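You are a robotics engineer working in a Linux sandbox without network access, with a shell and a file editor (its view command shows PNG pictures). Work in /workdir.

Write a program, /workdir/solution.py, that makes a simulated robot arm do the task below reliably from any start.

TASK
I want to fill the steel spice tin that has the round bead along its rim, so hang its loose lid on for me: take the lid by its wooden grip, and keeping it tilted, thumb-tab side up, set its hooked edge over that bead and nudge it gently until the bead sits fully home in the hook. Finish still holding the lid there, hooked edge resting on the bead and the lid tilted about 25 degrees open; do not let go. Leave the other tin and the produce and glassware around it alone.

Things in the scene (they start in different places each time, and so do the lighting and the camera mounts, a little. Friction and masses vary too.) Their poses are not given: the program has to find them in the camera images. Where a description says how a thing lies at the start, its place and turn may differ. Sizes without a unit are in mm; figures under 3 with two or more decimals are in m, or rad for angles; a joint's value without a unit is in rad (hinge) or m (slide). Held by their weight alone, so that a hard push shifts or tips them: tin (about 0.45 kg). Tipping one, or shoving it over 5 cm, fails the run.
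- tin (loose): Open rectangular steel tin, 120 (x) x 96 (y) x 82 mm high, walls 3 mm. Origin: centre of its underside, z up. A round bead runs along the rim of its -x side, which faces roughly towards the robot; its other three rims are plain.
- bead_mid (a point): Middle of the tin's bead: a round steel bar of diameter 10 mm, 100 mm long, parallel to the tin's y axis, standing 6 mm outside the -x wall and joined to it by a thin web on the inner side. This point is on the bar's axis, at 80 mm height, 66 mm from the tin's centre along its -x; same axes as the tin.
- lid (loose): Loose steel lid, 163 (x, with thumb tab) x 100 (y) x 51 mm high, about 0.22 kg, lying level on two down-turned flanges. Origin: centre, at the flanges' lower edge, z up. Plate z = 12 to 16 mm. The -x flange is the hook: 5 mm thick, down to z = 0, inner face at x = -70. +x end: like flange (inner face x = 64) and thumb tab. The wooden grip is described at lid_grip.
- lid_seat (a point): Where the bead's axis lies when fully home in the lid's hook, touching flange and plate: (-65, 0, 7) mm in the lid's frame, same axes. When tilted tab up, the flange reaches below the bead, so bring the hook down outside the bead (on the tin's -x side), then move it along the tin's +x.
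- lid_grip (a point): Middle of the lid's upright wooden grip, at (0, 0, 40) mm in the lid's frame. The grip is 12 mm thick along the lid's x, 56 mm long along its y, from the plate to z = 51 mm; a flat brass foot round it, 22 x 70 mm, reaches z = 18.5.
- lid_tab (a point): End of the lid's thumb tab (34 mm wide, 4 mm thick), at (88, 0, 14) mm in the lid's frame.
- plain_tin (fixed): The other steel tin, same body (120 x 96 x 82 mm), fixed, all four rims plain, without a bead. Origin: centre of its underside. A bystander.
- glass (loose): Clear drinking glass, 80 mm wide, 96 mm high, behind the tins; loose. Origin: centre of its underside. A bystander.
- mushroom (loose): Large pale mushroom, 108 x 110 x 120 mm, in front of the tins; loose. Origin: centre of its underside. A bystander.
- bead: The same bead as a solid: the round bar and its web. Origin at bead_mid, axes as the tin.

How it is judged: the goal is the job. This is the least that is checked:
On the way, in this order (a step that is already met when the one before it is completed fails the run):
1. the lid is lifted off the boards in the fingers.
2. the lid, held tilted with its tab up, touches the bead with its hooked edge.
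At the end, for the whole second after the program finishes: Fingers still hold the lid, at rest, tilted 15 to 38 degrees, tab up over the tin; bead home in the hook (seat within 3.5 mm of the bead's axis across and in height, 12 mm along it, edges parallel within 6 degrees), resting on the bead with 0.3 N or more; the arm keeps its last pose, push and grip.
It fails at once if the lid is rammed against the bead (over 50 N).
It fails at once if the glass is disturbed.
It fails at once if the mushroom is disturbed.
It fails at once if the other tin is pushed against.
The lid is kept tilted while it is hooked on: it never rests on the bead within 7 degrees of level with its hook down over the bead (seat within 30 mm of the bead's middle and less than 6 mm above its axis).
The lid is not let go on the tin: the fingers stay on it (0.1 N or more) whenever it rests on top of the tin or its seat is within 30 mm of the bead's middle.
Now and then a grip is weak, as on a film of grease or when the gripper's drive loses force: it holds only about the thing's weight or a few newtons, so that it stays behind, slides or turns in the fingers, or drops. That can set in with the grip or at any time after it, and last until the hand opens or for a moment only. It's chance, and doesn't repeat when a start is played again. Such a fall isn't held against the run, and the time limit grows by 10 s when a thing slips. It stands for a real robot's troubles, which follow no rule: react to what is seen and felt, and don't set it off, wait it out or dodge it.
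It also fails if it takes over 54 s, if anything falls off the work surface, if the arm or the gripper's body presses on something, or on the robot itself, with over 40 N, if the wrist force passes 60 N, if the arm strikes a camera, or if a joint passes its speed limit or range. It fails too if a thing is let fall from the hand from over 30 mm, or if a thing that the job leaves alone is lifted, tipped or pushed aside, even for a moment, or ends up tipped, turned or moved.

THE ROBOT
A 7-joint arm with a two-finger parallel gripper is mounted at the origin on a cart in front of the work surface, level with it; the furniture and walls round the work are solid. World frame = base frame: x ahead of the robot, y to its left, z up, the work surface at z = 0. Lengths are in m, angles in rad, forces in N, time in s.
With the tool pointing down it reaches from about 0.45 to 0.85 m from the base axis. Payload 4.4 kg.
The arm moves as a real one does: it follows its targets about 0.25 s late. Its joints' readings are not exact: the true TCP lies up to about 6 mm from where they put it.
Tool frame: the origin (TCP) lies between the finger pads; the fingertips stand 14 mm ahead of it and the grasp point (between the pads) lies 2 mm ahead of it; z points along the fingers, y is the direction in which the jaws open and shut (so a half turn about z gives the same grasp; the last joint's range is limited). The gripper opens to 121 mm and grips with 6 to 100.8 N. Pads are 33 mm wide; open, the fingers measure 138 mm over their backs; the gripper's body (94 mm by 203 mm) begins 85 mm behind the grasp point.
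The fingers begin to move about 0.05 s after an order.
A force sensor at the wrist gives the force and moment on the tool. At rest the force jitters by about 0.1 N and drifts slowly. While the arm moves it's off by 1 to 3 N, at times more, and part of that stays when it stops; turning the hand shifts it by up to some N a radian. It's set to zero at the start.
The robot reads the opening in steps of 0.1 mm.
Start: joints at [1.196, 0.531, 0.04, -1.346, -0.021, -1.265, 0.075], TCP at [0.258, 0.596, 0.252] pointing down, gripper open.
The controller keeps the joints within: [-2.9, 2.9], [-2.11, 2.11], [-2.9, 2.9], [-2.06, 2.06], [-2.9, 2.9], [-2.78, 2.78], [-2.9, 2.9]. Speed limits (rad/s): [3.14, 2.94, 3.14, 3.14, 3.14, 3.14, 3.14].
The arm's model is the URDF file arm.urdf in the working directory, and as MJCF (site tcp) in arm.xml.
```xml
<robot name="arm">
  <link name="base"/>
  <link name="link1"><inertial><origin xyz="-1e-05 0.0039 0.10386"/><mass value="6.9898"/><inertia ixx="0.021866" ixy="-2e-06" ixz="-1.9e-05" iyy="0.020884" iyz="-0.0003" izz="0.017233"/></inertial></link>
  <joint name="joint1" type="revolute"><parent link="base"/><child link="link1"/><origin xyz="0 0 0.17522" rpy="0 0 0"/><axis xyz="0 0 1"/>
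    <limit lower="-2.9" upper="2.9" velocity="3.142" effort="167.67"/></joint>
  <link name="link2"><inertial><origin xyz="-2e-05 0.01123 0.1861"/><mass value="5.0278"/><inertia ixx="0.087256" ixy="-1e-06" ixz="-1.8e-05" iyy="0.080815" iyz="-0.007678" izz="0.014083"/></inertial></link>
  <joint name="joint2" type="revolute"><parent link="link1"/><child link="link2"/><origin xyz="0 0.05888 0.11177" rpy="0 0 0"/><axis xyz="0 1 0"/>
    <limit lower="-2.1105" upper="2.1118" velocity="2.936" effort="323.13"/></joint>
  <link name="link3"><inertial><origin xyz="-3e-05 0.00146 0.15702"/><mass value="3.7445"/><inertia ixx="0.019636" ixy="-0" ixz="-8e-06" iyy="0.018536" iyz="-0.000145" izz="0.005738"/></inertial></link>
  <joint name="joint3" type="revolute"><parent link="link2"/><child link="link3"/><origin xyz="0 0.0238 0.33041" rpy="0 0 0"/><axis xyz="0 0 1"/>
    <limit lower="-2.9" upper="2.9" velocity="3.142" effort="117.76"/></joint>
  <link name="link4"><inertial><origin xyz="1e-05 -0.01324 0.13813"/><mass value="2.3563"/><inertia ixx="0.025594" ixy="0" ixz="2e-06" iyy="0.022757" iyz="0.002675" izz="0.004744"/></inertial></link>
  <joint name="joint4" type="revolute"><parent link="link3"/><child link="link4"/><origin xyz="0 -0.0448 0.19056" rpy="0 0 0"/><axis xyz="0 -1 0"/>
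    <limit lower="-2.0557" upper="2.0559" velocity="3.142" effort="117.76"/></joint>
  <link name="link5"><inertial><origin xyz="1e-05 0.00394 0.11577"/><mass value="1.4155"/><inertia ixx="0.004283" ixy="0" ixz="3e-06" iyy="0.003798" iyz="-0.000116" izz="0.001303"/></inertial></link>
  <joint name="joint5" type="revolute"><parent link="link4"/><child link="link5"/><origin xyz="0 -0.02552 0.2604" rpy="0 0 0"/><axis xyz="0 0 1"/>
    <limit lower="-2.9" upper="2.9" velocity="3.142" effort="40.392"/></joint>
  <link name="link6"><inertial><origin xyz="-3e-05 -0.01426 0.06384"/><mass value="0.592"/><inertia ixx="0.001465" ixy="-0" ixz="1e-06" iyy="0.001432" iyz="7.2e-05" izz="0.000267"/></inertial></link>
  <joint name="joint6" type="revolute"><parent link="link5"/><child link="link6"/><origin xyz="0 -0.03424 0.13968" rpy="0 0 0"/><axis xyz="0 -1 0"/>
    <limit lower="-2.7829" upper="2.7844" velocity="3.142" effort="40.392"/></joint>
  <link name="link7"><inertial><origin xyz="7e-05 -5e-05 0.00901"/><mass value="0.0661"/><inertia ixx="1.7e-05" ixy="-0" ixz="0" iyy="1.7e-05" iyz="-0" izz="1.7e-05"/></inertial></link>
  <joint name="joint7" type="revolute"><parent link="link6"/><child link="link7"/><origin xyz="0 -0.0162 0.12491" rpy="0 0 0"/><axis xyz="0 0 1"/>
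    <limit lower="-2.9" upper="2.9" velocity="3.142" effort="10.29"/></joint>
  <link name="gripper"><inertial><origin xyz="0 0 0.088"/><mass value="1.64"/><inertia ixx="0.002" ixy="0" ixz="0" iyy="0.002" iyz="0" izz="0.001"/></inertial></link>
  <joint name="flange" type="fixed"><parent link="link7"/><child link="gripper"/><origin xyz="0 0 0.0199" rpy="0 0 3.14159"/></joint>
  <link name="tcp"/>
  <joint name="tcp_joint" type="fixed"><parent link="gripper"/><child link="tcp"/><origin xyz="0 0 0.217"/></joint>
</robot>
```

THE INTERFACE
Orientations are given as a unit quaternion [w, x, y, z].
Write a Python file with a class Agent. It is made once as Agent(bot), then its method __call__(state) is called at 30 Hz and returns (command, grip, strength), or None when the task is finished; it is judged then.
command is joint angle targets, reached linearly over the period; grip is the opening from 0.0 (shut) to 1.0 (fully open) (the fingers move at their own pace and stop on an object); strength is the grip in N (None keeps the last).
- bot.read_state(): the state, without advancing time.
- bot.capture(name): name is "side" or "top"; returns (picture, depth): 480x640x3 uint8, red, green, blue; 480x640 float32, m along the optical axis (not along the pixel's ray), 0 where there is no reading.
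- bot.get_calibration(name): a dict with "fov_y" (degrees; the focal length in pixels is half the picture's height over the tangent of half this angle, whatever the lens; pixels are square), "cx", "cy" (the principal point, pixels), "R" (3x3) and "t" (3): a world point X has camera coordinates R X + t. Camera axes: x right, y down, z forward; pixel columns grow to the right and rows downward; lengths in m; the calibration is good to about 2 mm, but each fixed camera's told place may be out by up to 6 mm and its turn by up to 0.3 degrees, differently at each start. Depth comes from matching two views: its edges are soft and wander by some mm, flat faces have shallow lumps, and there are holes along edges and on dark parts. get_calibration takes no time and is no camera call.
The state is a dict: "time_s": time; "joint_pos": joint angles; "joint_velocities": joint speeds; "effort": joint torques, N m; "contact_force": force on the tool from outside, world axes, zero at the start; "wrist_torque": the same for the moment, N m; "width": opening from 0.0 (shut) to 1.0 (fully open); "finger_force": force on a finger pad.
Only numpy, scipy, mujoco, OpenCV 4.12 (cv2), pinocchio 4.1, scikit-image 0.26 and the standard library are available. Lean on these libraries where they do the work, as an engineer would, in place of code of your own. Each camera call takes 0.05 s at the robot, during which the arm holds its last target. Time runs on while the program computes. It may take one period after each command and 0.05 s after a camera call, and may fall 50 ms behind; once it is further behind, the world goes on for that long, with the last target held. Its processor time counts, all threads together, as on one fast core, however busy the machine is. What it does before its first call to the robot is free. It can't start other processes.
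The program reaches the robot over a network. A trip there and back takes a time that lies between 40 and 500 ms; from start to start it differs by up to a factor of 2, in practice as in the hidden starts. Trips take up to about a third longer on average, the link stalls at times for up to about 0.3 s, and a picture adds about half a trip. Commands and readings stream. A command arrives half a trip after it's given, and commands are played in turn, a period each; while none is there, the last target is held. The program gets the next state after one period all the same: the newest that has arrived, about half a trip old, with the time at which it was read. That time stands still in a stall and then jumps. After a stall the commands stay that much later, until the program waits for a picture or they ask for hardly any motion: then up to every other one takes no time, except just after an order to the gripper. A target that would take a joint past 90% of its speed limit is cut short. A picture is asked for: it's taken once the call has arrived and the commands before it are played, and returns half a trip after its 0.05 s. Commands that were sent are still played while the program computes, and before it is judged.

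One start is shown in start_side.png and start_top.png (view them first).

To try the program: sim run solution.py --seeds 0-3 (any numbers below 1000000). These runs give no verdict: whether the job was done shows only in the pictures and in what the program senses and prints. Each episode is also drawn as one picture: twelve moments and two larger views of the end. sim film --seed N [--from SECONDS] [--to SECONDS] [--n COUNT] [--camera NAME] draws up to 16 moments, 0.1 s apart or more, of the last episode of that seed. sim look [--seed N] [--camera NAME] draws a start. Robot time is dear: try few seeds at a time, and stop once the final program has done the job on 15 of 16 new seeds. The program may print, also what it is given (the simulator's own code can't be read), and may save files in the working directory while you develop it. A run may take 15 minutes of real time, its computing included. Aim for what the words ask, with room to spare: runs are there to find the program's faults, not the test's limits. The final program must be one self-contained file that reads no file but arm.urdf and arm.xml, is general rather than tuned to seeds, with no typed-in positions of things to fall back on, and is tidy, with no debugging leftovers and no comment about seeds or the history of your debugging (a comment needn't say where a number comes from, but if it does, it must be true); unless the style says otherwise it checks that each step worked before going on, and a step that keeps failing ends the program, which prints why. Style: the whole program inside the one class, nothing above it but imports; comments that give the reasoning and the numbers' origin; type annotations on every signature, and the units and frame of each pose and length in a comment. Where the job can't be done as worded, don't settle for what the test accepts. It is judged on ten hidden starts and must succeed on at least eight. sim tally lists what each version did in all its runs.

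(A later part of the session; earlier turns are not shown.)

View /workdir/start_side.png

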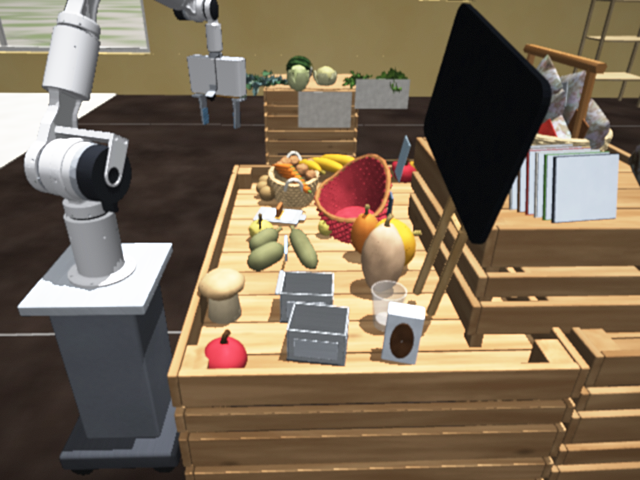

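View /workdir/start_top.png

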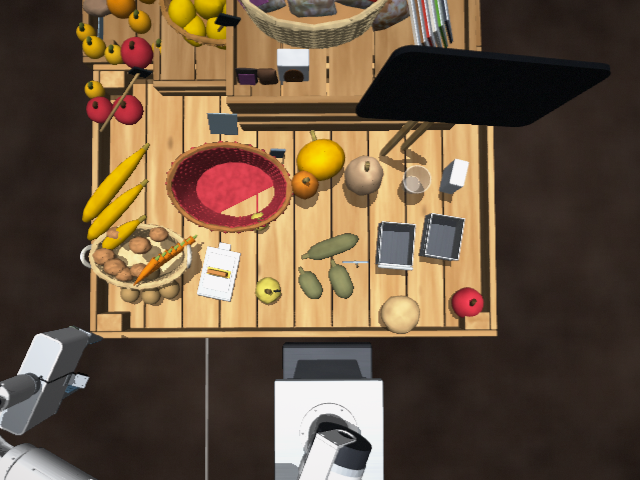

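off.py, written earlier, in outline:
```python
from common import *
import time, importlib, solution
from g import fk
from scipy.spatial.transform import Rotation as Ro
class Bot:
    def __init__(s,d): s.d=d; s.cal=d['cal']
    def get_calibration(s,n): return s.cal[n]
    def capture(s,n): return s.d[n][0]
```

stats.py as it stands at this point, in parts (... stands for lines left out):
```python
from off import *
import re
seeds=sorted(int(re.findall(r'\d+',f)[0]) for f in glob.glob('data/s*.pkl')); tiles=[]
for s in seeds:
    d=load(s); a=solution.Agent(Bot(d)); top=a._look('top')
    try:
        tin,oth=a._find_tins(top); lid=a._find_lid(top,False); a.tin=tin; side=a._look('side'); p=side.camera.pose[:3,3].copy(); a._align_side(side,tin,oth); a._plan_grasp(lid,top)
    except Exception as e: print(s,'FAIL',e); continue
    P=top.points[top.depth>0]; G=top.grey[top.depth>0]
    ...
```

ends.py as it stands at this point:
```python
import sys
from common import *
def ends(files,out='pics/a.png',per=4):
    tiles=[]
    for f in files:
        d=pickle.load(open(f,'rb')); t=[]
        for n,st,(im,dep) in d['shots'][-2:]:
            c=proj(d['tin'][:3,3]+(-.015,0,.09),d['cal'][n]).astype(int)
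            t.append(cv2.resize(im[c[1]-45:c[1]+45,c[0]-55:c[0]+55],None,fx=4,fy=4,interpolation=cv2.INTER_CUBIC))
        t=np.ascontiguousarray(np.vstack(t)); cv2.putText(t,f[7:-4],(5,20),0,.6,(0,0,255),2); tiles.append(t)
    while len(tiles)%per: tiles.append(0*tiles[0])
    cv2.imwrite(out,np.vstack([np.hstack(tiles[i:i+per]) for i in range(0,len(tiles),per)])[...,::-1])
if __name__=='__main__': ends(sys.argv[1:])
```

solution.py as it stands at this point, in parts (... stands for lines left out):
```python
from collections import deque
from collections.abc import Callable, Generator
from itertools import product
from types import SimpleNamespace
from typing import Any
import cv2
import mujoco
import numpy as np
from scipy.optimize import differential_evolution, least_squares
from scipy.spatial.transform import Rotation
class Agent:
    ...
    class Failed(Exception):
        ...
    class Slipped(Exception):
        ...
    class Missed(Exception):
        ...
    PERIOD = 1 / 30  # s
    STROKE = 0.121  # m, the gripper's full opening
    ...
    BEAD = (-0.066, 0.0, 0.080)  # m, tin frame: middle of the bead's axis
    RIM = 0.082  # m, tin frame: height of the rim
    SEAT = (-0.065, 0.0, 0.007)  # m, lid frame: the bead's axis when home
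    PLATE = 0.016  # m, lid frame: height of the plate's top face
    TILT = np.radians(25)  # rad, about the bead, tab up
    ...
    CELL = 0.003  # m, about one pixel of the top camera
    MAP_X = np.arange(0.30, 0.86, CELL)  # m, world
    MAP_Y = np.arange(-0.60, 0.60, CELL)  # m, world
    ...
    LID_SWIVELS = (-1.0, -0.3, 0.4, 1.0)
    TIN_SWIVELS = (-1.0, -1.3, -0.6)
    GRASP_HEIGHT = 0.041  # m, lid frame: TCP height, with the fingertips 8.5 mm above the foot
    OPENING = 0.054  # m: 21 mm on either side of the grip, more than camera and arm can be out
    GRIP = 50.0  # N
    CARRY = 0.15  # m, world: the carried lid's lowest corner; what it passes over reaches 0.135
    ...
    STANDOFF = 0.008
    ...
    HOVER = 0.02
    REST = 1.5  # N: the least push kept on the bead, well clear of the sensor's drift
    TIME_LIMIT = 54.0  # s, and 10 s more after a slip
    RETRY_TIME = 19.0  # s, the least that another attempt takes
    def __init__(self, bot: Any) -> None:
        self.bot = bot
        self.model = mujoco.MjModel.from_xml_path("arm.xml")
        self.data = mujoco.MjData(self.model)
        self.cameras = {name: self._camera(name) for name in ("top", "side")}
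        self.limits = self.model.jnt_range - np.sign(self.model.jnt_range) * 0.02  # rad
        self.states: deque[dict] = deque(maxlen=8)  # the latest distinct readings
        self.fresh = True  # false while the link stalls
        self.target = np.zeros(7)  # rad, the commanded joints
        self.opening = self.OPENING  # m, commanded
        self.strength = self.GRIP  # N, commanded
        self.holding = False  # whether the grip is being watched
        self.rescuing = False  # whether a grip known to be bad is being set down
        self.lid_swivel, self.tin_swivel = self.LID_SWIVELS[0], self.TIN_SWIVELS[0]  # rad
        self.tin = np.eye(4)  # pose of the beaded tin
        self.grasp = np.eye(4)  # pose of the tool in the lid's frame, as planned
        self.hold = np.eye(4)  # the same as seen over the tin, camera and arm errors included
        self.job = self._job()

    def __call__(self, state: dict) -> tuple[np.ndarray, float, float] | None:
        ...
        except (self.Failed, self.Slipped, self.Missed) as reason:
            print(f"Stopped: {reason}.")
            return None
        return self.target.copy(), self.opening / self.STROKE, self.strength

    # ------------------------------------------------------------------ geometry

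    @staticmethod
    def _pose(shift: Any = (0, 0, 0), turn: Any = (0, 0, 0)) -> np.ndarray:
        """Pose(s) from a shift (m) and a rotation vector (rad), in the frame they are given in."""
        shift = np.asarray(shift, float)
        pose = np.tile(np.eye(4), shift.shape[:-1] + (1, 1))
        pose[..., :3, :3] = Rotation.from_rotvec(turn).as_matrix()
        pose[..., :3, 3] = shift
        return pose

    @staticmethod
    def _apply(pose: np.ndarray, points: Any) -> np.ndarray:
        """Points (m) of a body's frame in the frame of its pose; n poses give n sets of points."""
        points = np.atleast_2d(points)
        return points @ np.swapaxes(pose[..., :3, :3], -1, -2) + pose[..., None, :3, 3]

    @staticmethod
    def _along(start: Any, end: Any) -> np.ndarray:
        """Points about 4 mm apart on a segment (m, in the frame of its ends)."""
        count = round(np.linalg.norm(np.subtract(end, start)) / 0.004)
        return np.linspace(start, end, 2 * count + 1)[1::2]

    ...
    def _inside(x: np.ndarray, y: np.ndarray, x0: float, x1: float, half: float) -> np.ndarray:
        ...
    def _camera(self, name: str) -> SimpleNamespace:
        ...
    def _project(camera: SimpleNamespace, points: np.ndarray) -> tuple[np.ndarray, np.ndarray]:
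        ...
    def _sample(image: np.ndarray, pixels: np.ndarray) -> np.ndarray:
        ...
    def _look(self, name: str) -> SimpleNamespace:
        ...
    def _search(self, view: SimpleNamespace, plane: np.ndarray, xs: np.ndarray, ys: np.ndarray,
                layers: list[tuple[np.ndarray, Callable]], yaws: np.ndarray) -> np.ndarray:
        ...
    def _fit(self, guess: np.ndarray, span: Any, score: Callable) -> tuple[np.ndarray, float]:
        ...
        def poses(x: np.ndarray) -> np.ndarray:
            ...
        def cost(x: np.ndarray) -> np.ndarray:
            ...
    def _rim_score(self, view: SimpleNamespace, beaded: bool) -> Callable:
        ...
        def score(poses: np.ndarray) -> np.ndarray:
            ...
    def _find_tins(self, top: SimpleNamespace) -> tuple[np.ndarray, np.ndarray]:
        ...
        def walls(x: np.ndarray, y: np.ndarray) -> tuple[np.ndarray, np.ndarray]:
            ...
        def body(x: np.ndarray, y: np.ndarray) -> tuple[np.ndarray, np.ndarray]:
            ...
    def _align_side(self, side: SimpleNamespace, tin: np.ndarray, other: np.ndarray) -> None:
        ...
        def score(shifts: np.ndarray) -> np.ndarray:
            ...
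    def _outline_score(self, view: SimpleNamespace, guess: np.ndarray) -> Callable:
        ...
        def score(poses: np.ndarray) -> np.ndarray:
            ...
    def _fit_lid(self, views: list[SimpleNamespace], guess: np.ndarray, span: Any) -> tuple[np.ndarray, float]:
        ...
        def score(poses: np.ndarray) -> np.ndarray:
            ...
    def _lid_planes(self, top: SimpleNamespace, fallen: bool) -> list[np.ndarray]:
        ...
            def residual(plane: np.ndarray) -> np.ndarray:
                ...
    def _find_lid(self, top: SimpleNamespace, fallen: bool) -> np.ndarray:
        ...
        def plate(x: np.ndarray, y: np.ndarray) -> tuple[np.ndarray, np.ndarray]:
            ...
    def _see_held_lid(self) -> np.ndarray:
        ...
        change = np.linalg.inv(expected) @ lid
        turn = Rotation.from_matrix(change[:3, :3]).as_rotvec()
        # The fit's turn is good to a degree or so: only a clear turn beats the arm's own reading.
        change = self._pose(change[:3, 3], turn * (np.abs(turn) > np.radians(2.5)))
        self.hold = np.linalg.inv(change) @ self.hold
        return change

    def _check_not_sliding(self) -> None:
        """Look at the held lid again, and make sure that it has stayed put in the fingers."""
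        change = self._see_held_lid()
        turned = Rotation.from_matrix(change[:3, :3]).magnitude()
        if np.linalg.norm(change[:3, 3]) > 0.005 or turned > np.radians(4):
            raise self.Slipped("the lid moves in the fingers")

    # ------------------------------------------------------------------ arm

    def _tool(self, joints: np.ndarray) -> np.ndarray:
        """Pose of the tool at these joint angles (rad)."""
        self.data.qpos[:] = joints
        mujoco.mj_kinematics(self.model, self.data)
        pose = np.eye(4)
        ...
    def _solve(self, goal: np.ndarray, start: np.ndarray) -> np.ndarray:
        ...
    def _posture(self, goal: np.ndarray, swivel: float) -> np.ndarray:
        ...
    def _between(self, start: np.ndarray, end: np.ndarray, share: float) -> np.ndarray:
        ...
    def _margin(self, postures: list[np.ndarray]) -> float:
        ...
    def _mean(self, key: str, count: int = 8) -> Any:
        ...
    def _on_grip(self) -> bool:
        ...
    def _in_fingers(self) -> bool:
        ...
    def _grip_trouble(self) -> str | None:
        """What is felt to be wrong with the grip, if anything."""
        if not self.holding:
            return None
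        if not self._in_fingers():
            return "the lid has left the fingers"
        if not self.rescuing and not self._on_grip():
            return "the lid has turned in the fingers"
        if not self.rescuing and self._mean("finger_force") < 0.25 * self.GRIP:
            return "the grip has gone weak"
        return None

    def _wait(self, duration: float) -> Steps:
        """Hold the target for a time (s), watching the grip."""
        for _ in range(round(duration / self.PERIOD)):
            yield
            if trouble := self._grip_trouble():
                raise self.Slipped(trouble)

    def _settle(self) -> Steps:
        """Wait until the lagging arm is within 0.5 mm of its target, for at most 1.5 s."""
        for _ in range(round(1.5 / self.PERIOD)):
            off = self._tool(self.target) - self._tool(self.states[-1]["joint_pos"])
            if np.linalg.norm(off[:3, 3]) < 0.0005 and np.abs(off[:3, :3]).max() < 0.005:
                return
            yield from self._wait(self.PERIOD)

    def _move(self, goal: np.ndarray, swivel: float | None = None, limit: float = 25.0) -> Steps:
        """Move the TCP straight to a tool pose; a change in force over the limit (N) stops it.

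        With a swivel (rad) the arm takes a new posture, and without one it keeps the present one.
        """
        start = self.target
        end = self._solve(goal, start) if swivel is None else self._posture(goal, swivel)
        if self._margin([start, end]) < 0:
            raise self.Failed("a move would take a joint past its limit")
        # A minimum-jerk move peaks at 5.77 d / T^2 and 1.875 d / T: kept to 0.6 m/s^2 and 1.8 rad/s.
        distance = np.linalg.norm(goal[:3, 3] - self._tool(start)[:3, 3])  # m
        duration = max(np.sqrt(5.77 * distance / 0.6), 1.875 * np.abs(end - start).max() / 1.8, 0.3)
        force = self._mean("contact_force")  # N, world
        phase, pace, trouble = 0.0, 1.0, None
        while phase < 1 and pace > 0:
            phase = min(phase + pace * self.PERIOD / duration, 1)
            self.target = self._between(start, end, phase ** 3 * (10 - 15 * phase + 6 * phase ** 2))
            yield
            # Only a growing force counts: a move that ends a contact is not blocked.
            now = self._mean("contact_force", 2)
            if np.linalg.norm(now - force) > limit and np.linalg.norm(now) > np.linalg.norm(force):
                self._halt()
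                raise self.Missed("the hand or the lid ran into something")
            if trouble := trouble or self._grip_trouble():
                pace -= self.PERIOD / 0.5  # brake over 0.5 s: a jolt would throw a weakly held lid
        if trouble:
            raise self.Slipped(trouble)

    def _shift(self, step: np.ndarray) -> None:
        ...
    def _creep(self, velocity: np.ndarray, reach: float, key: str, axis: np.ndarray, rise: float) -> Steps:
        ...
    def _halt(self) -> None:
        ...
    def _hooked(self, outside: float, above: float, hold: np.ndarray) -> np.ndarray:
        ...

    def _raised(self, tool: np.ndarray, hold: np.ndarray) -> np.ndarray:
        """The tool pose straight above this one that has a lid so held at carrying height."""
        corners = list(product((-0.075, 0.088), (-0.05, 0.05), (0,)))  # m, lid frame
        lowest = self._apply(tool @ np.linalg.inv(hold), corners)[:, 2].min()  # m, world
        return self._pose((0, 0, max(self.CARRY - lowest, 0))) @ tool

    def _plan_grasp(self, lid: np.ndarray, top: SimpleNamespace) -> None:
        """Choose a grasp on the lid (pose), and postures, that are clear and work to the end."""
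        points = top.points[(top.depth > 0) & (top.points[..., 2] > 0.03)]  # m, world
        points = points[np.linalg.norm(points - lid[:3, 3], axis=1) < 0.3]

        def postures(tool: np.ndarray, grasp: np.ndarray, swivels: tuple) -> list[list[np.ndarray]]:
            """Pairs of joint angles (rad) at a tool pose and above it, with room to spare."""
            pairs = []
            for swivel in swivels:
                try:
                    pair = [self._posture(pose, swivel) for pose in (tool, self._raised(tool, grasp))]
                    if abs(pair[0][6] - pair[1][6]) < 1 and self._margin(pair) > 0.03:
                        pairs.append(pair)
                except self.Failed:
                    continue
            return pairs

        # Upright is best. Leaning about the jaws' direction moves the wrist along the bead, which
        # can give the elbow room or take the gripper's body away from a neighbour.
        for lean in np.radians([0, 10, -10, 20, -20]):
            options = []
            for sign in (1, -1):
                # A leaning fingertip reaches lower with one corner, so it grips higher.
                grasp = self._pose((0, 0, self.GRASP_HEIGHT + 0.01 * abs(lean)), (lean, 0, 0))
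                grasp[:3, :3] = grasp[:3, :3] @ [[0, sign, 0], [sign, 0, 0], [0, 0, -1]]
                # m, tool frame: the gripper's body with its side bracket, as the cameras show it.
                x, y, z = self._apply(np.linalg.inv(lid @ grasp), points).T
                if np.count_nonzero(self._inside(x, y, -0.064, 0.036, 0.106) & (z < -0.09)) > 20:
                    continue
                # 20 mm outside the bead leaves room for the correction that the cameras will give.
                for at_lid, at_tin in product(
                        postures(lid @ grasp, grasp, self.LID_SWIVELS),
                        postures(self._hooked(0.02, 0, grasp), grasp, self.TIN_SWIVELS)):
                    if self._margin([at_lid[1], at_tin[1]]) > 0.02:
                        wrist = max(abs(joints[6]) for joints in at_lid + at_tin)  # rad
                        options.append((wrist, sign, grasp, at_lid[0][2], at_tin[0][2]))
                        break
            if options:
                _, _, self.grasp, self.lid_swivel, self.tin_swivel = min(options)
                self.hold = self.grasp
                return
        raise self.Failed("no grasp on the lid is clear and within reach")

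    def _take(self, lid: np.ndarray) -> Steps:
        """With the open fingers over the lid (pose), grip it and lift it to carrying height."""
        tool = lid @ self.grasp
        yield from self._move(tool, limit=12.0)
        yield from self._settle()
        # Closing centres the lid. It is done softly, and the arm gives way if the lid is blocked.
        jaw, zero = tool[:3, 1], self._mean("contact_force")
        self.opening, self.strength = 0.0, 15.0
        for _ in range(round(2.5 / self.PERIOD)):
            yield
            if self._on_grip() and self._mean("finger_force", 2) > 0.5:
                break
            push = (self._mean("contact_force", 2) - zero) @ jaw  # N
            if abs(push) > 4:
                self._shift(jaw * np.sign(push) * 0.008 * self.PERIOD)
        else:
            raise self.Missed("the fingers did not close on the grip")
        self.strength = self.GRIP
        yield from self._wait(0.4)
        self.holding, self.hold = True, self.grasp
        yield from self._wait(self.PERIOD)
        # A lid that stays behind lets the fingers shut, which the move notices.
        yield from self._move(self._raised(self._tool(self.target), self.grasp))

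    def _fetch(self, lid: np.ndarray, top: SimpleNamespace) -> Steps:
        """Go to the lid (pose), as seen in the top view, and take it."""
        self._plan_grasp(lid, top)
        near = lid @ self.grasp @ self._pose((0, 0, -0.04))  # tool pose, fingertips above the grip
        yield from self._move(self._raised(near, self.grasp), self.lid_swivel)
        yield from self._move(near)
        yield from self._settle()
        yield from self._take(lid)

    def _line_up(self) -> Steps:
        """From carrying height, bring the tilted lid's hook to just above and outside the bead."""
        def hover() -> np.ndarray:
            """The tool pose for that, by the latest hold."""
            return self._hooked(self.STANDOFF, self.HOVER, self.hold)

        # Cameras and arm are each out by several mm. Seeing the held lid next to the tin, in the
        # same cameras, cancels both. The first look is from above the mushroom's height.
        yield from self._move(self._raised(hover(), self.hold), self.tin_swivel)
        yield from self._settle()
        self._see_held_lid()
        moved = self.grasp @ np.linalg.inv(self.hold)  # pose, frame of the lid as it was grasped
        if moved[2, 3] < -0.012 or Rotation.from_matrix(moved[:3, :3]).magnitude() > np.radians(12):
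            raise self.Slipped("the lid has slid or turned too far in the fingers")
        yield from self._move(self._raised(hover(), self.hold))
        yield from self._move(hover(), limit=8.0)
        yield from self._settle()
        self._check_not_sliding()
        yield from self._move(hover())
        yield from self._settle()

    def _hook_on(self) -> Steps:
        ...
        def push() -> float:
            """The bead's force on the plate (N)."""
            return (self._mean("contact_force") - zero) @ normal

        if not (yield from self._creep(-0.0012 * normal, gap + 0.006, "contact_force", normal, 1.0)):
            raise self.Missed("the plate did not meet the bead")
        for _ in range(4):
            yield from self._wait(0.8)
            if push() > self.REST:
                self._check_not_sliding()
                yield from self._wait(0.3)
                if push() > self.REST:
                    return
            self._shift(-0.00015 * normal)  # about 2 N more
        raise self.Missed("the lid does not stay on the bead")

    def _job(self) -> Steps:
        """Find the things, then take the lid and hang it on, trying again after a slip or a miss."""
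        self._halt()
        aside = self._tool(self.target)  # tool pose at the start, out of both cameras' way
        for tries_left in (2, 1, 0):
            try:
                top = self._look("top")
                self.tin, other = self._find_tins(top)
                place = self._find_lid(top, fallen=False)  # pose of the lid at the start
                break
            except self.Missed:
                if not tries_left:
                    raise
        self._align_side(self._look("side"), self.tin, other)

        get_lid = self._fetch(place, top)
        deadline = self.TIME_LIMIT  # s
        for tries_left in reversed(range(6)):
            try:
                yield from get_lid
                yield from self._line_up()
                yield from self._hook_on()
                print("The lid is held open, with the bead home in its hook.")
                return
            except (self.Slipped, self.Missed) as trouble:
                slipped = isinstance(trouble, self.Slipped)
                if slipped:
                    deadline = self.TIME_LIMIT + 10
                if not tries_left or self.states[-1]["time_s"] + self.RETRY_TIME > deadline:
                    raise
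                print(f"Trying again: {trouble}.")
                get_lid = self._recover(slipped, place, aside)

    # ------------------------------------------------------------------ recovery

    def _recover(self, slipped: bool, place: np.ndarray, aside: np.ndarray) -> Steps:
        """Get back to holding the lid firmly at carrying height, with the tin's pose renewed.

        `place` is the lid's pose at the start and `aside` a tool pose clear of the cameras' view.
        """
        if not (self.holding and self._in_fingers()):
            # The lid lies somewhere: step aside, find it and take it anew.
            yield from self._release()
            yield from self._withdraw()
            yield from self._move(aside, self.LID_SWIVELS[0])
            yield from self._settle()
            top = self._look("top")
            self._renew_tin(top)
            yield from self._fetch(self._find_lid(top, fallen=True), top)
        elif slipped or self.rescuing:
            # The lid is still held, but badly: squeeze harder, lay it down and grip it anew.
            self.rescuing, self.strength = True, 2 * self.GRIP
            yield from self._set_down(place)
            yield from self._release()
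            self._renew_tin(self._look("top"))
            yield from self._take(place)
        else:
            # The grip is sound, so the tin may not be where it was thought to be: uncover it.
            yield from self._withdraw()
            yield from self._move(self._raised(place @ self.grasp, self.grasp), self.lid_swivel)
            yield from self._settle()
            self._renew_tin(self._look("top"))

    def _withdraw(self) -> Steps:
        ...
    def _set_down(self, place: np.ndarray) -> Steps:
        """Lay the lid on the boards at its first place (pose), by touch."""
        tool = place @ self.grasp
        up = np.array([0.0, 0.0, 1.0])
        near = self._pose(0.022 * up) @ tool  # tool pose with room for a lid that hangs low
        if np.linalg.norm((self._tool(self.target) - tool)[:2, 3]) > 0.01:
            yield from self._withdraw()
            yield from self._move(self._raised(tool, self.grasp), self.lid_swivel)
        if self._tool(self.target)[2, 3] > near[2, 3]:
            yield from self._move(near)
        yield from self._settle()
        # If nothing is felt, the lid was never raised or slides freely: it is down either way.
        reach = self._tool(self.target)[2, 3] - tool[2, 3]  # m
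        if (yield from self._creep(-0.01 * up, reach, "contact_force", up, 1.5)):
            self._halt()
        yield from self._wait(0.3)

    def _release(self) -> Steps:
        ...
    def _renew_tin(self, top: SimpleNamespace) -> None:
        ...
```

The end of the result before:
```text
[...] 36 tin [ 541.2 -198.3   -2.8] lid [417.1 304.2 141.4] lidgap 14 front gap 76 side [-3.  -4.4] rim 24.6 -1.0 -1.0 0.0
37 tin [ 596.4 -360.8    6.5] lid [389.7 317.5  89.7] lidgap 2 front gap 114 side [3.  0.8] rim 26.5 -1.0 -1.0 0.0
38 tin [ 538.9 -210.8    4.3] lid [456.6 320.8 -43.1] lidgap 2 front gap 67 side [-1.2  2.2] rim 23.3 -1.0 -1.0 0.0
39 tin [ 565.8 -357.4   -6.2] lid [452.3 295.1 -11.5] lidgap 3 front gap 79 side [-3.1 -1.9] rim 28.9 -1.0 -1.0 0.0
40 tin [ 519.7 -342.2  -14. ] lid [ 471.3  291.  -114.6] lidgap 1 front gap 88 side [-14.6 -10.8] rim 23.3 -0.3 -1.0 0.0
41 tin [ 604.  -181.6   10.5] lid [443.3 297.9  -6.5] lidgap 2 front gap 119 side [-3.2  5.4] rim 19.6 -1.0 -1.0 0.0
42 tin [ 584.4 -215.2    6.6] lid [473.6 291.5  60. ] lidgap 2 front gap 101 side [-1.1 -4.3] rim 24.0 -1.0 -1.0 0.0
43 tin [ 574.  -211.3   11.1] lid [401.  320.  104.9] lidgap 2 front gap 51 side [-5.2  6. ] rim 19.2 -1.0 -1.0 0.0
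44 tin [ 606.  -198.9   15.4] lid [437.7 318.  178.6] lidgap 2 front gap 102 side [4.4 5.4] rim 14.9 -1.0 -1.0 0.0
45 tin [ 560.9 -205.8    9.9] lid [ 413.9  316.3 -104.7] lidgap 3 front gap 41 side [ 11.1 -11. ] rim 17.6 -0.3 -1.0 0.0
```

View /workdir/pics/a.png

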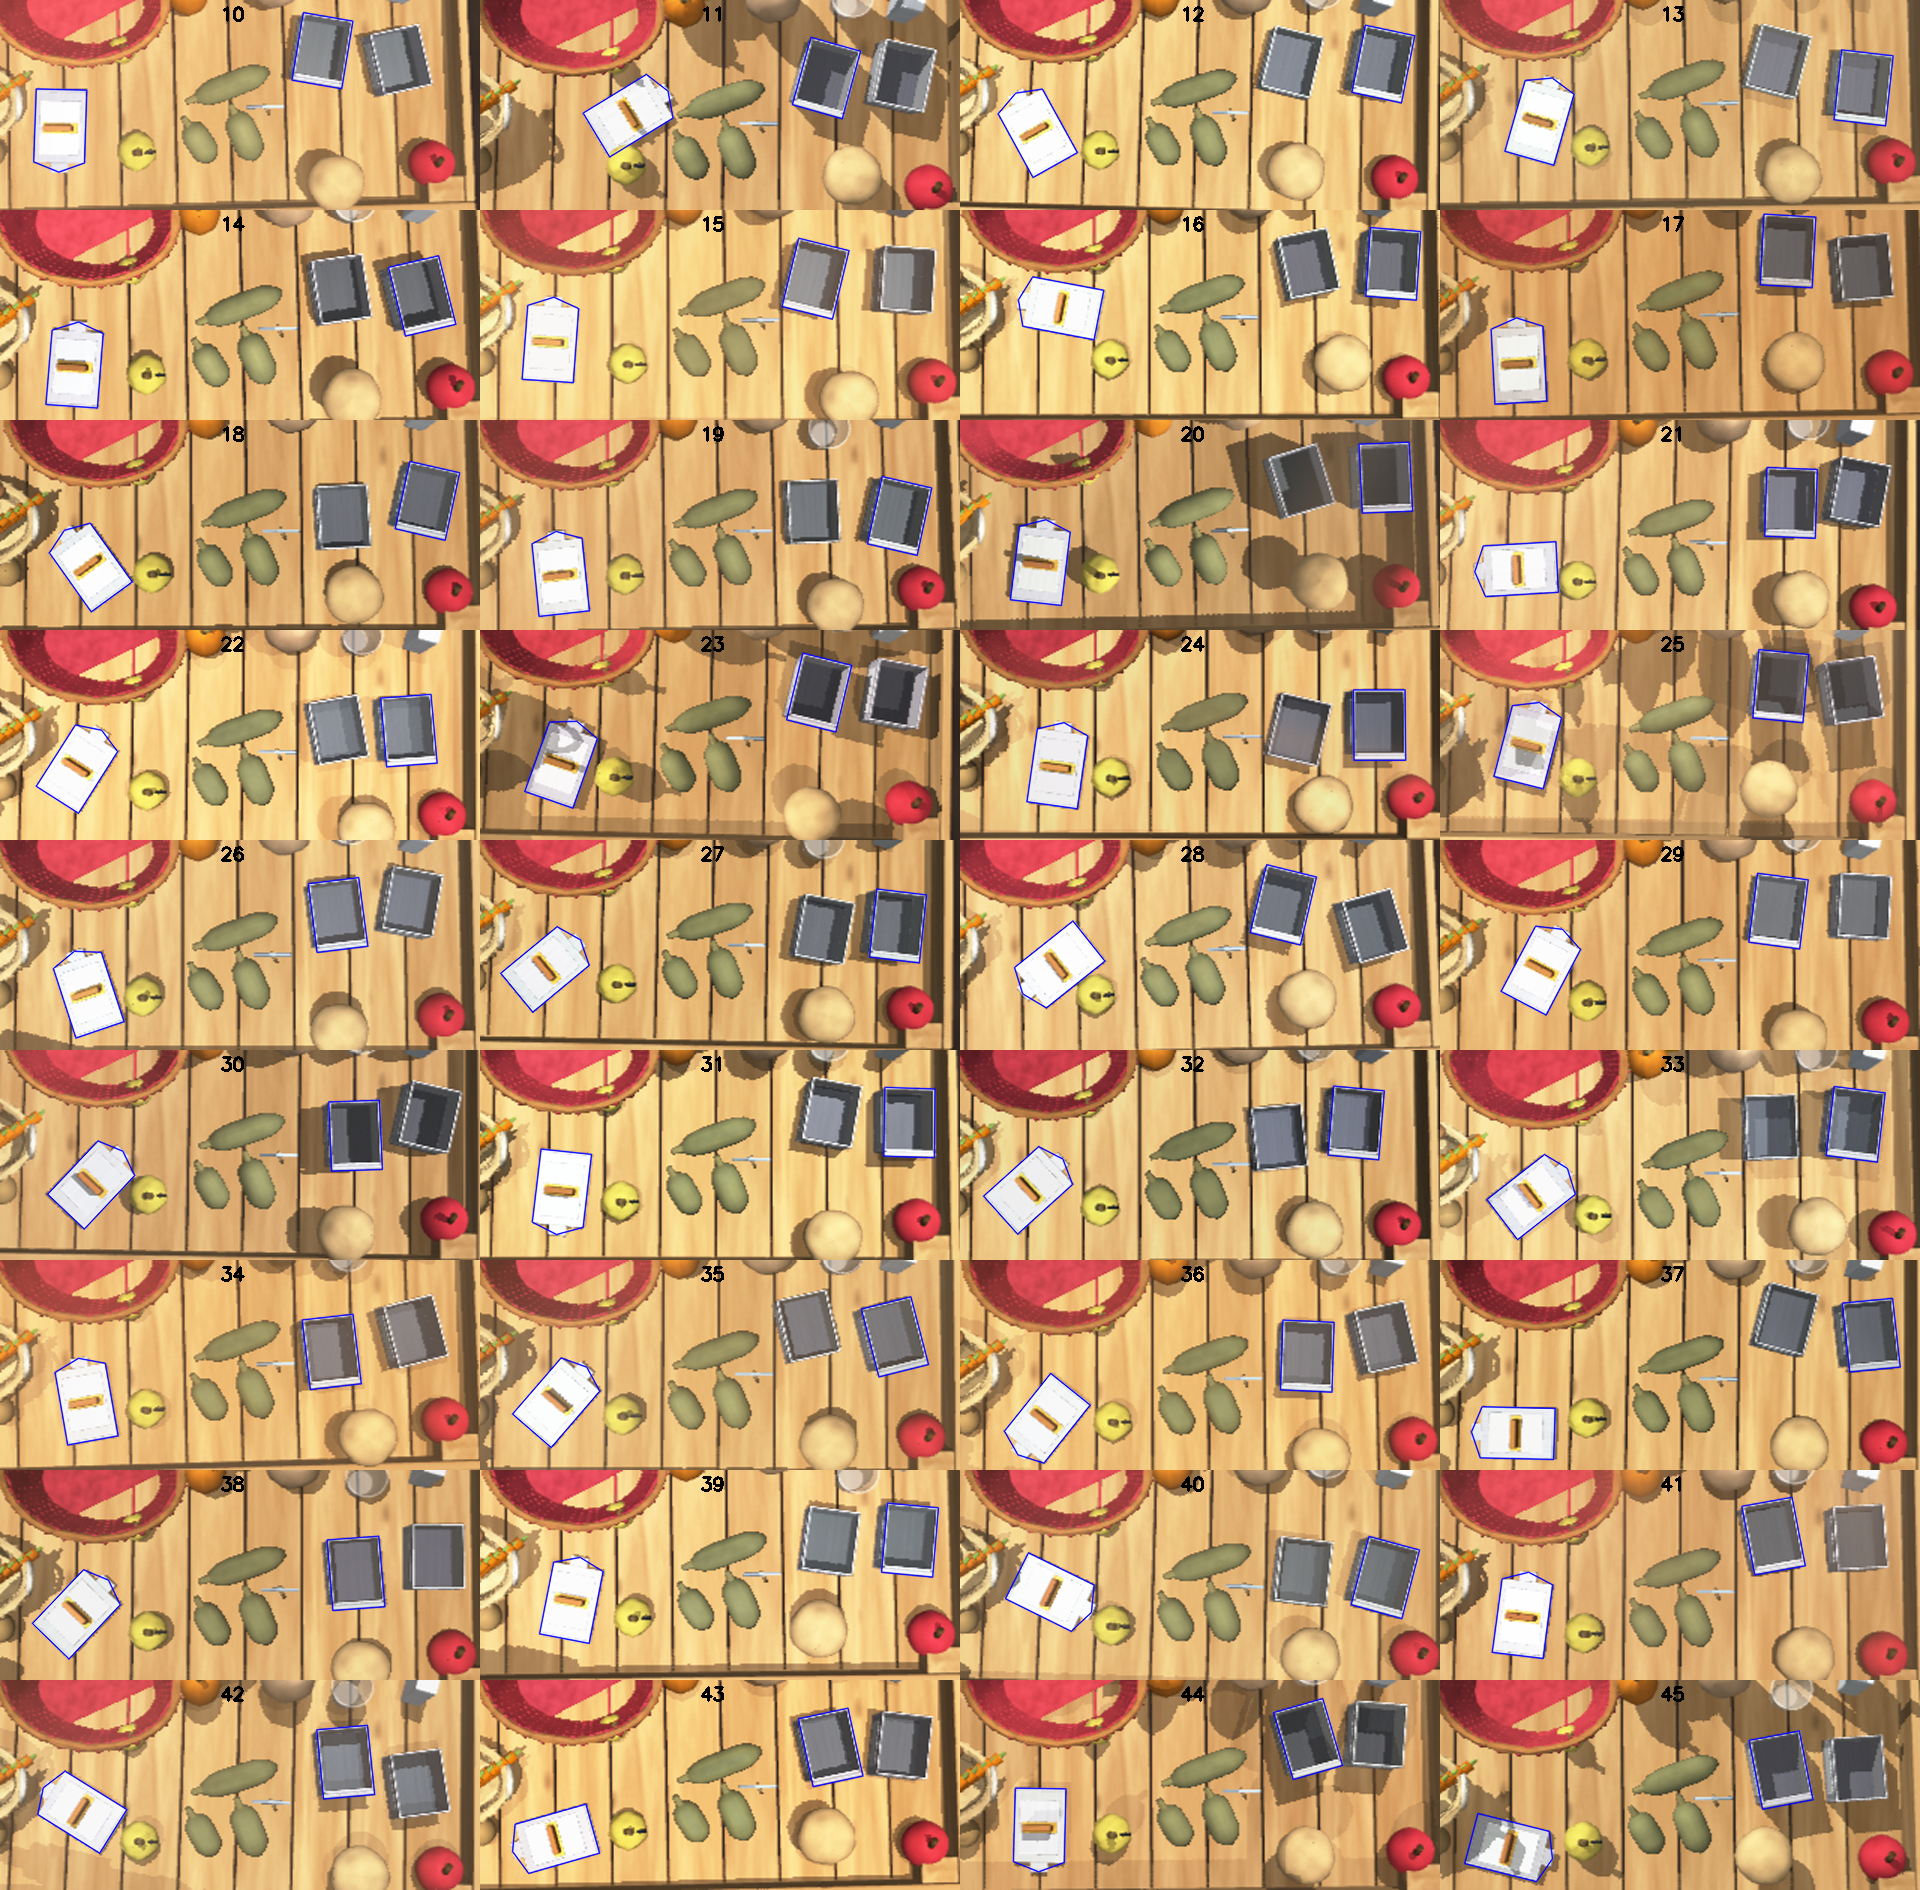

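```bash
cd /workdir; python - <<'E'
s=open('solution.py').read()
def rep(a,b):
    global s
    assert s.count(a)==1,a
    s=s.replace(a,b)
def between(a,b,new):
    global s
    i=s.index(a); j=s.index(b,i) if b else len(s)
    s=s[:i]+new+s[j:]
rep("    def _plan_grasp(self, lid: np.ndarray, top: SimpleNamespace) -> None:\n",'''    def _clear_spot(self, lid: np.ndarray, top: SimpleNamespace) -> np.ndarray:
        """A pose beside the lid's own from which it can rise without catching on a neighbour.

        Round produce and flared baskets bulge out over the lid's edges.
        """
        points = top.points[top.depth > 0].astype(float)  # m, world
        x, y, z = self._apply(np.linalg.inv(lid), points).T  # m, lid frame
        # Higher than the depth's lumps on the plate, near the lid, and not its own grip.
        points = points[(z > self.PLATE + 0.012) & self._inside(x, y, -0.13, 0.14, 0.11)
                        & ~self._inside(x, y, -0.03, 0.03, 0.046)]

        def score(poses: np.ndarray) -> np.ndarray:
            # Obstacles are taken straight down onto the plate, since the lid will rise upright.
            x, y, z = np.moveaxis(self._apply(np.linalg.inv(poses), points), -1, 0)  # m, lid frame
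            x, y = (a - (z - self.PLATE) * up / lid[2, 2] for a, up in zip((x, y), lid[2]))
            plate = np.maximum(np.abs(x + 0.003) - 0.072, np.abs(y) - 0.05)  # m, outside it
            tab = np.maximum(np.abs(x - 0.07) - 0.018, np.abs(y) - 0.017)  # m, outside it
            # 16 mm covers the depth's soft edges and the lid's shift as the fingers centre it.
            crowding = np.maximum(0.016 - np.minimum(plate, tab), 0) ** 2
            return -crowding.sum(axis=1) - 0.2 * ((poses - lid)[:, :3, 3] ** 2).sum(axis=1)

        return self._fit(lid, (0.035, 0.035, 0, 0, 0, 0), score)[0]

    def _plan_grasp(self, lid: np.ndarray, top: SimpleNamespace) -> None:
''')
between("    def _take(","        tool = lid @ self.grasp",'''    def _take(self, lid: np.ndarray, spot: np.ndarray) -> Steps:
        """With the open fingers over the lid (pose), grip it and lift it from a clear spot (pose)."""
''')
between("        # A lid that stays behind","    def _line_up",'''        if np.linalg.norm((spot - lid)[:3, 3]) > 0.002:
            yield from self._move(spot @ self._pose((0, 0, 0.004)) @ self.grasp)  # just off the boards
            yield from self._settle(0.003)
        # A lid that stays behind lets the fingers shut, which the move notices.
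        yield from self._move(self._raised(self._tool(self.target), self.grasp), limit=15.0)

    def _fetch(self, lid: np.ndarray, spot: np.ndarray, top: SimpleNamespace) -> Steps:
        """Go to the lid (pose), as seen in the top view, and take it by way of a clear spot (pose)."""
        self._plan_grasp(lid, top)
        near = lid @ self.grasp @ self._pose((0, 0, -0.04))  # tool pose, fingertips above the grip
        yield from self._move(self._raised(near, self.grasp), self.lid_swivel)
        yield from self._move(near)
        yield from self._settle(0.004)
        yield from self._take(lid, spot)

''')
between("    def _settle","    def _move",'''    def _settle(self, within: float = 0.0005) -> Steps:
        """Wait, for at most 1.5 s, until the lagging hand is within a distance (m) of its target."""
        for _ in range(round(1.5 / self.PERIOD)):
            off = self._tool(self.target) - self._tool(self.states[-1]["joint_pos"])
            # A turn of the hand shows at the lid's edges, about 0.1 m out.
            if max(np.linalg.norm(off[:3, 3]), 0.1 * np.abs(off[:3, :3]).max()) < within:
                return
            yield from self._wait(self.PERIOD)

''')
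between("        # A minimum-jerk move","        force = self._mean",'''        # A minimum-jerk move peaks at 5.77 d / T^2 and 1.875 d / T. The joints are kept to 1.9 rad/s,
        # well inside their limits, and the lid's acceleration to under a tenth of gravity.
        distance = np.linalg.norm(goal[:3, 3] - self._tool(start)[:3, 3])  # m
        acceleration = 0.8 if self.holding else 1.2  # m/s^2
        duration = max(np.sqrt(5.77 * distance / acceleration), np.abs(end - start).max() * 1.875 / 1.9, 0.2)
''')
rep('''                place = self._find_lid(top, fallen=False)  # pose of the lid at the start
''','''                lid = self._find_lid(top, fallen=False)
''')
rep("        get_lid = self._fetch(place, top)\n","        place = self._clear_spot(lid, top)  # lid pose on the boards, with nothing over it\n        get_lid = self._fetch(lid, place, top)\n")
rep("`place` is the lid's pose at the start and `aside` a tool pose clear of the cameras' view.","`place` is a free lid pose on the boards and `aside` a tool pose clear of the cameras' view.")
rep("            yield from self._fetch(self._find_lid(top, fallen=True), top)\n","            lid = self._find_lid(top, fallen=True)\n            yield from self._fetch(lid, self._clear_spot(lid, top), top)\n")
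rep("self._take(place)","self._take(place, place)")
rep("at its first place (pose), by touch","at a free place (pose), by touch")
rep('''        yield from self._move(tool, limit=12.0)
        yield from self._settle()
''','''        yield from self._move(tool, limit=12.0)
        yield from self._settle(0.001)
''')
# weak grip once the hook is down
rep("        self.rescuing = False  # whether a grip known to be bad is being set down\n","        self.rescuing = False  # whether a grip known to be bad is being set down\n        self.hooking = False  # whether the hook is down beside the bead\n")
rep('''        if not self.rescuing and not self._on_grip():
            return "the lid has turned in the fingers"
        if not self.rescuing and self._mean("finger_force") < 0.25 * self.GRIP:
''','''        if self.rescuing:
            return None
        if not self._on_grip():
            return "the lid has turned in the fingers"
        # With the hook down, resting the lid on the bead is safer than carrying it back in a weak
        # grip, and the last look shows whether it stayed put.
        if not self.hooking and self._mean("finger_force") < 0.25 * self.GRIP:
''')
rep('''        yield from self._settle()
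        yield from self._wait(0.2)

''','''        self.hooking = True
        yield from self._settle()
        yield from self._wait(0.2)

''')
rep('''        if not (self.holding and self._in_fingers()):
''','''        self.hooking = False
        yield  # a lid that is just leaving shows in the next readings
        yield
        if not (self.holding and self._in_fingers()):
'''.replace("        yield  # a lid that is just leaving shows in the next readings\n        yield\n",""))
rep('''                self._check_not_sliding()
                yield from self._wait(0.3)
''','''                self._check_home()
                yield from self._wait(0.3)
''')
rep("    def _job(self)",'''    def _check_home(self) -> None:
        """Make sure by sight that the lid is tilted as asked, with its seat at the bead."""
        self._see_held_lid()
        lid = np.linalg.inv(self.tin) @ self._tool(self.states[-1]["joint_pos"]) @ np.linalg.inv(self.hold)
        x, y, z = self._apply(lid, self.SEAT)[0] - self.BEAD  # m, tin frame, as the lid's pose is
        tilt, roll = np.arcsin(lid[2, :2])
        if abs(tilt - self.TILT) > np.radians(6) or abs(roll) > np.radians(4) or abs(y) > 0.008:
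            raise self.Slipped("the lid has moved in the fingers")
        # The nudge moves the tin on by a few mm, so the seat may be past where the bead was seen.
        if not -0.0025 < x < 0.008 or abs(z) > 0.0035:
            raise self.Missed("the bead is not home in the hook")

    def _job(self)''')
between("    def _check_not_sliding","    # ------------------------------------------------------------------ arm","")
rep('''        self._check_not_sliding()
''','''        moved = self._see_held_lid()  # pose, frame of the lid at the first look
        if np.linalg.norm(moved[:3, 3]) > 0.005 or self._angle(moved) > np.radians(4):
            raise self.Slipped("the lid is sliding in the fingers")
''')
rep("Rotation.from_matrix(moved[:3, :3]).magnitude() > np.radians(12)","self._angle(moved) > np.radians(12)")
rep('''    @staticmethod
    def _along(''','''    @staticmethod
    def _angle(pose: np.ndarray) -> float:
        """How far a pose is turned (rad) in the frame it is given in."""
        return Rotation.from_matrix(pose[:3, :3]).magnitude()

    @staticmethod
    def _along(''')
open('solution.py','w').write(s)
E
cat > stats2.py <<'E'
from off import *
import re
seeds=sorted(int(re.findall(r'\d+',f)[0]) for f in glob.glob('data/s*.pkl')); tiles=[]
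def gap(a,T,P):
    x,y,z=a._apply(np.linalg.inv(T),P).T
    return np.sort(np.minimum(np.maximum(abs(x+.003)-.072,abs(y)-.05),np.maximum(abs(x-.07)-.018,abs(y)-.017)))[2]*1e3
for s in seeds:
    d=load(s); a=solution.Agent(Bot(d)); top=a._look('top'); lid=a._find_lid(top,False); t=time.process_time(); spot=a._clear_spot(lid,top); t=time.process_time()-t
    P=top.points[top.depth>0]; x,y,z=a._apply(np.linalg.inv(lid),P).T; P=P[(z>.028)&~a._inside(x,y,-.03,.03,.046)]
    sh=(spot-lid)[:2,3]*1e3
    print(s,'gap %.0f -> %.0f'%(gap(a,lid,P),gap(a,spot,P)),sh.round(),round(t,2))
    if np.linalg.norm(sh)>5:
        c=a._project(top.camera,lid[:3,3])[0].astype(int)-50
        im=cv2.resize(d['top'][0][0][c[1]:c[1]+100,c[0]:c[0]+100],None,fx=4,fy=4,interpolation=cv2.INTER_CUBIC)
        Q=np.array([(-75,-50),(69,-50),(69,-17),(88,-17),(88,17),(69,17),(69,50),(-75,50)])*1e-3
        for z,col in((.016,(0,0,255)),(.1,(0,160,0))):
            uv=(a._project(top.camera,a._apply(spot,np.c_[Q,np.full(8,z)]))[0]-c+.5)*4-.5; cv2.polylines(im,[(uv*16).astype(np.int32)],True,col,1,cv2.LINE_AA,4)
        cv2.putText(im,str(s),(10,20),0,.6,(0,0,0),2); tiles.append(im)
while len(tiles)%4: tiles.append(0*tiles[0])
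cv2.imwrite('pics/a.png',np.vstack([np.hstack(tiles[i:i+4]) for i in range(0,len(tiles),4)])[...,::-1])
d=pickle.load(open('data/r_0.01219.pkl','rb')); b=Bot(dict(cal=d['cal'],top=[d['shots'][0][2]])); a=solution.Agent(b); a._look('top'); b.d['top']=[d['shots'][3][2]]; top=a._look('top'); a.tin=d['tin']
L=a._find_lid(top,True); print(v6(L),L[:3,2],np.degrees(np.arccos(L[2,2])))
E
python stats2.py
```

View /workdir/pics/a.png

```text
0 gap 28 -> 28 [-0.  0.] 0.12
1 gap 28 -> 35 [35. -4.] 0.12
2 gap 0 -> 14 [ 2. 17.] 0.13
3 gap 24 -> 24 [0. 0.] 0.13
4 gap 36 -> 36 [0. 0.] 0.1
5 gap 5 -> 16 [-12.  -2.] 0.21
6 gap -0 -> 16 [ 5. 15.] 0.13
7 gap 18 -> 19 [0. 1.] 0.1
10 gap 6 -> 16 [ -1. -10.] 0.12
11 gap -3 -> 13 [13.  9.] 0.16
12 gap 10 -> 15 [-12.  -1.] 0.14
13 gap 26 -> 26 [0. 0.] 0.1
14 gap 23 -> 23 [-0. -0.] 0.11
15 gap 8 -> 17 [-1. -8.] 0.12
16 gap 8 -> 12 [-7.  5.] 0.24
17 gap 22 -> 19 [35.  1.] 0.14
18 gap 8 -> 15 [-8.  5.] 0.16
19 gap 25 -> 25 [-0. -0.] 0.13
20 gap 36 -> 36 [-0.  0.] 0.1
21 gap 2 -> 16 [-38.  32.] 0.11
22 gap 25 -> 25 [-0. -0.] 0.16
23 gap 23 -> 23 [-0. -0.] 0.1
24 gap 22 -> 22 [-0.  0.] 0.1
25 gap 17 -> 17 [0. 0.] 0.11
26 gap 18 -> 20 [-1.  2.] 0.11
27 gap 22 -> 22 [-0.  0.] 0.14
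28 gap 10 -> 16 [5. 4.] 0.13
29 gap 15 -> 16 [-1. -1.] 0.14
30 gap 15 -> 16 [1. 1.] 0.12
31 gap 31 -> 15 [ 3. 30.] 0.13
32 gap 24 -> 24 [ 0. -0.] 0.14
33 gap 19 -> 19 [-0. -0.] 0.14
34 gap 27 -> 27 [ 0. -0.] 0.12
35 gap 32 -> 32 [0. 0.] 0.13
36 gap 20 -> 20 [ 0. -0.] 0.13
37 gap 25 -> 14 [-13.  34.] 0.16
38 gap 24 -> 24 [ 0. -0.] 0.13
39 gap 41 -> 41 [-0. -0.] 0.12
40 gap 14 -> 14 [-0. -0.] 0.15
41 gap 36 -> 36 [-0.  0.] 0.11
42 gap 7 -> 13 [ 13. -11.] 0.15
43 gap 25 -> 25 [-0. -0.] 0.13
44 gap 13 -> 16 [-0. -3.] 0.13
45 gap 15 -> 16 [-3. -0.] 0.13
[634.8 -87.2  30.7   4.6  24.8 -13. ] [ 0.407 -0.126  0.905] 25.22482081564502
```

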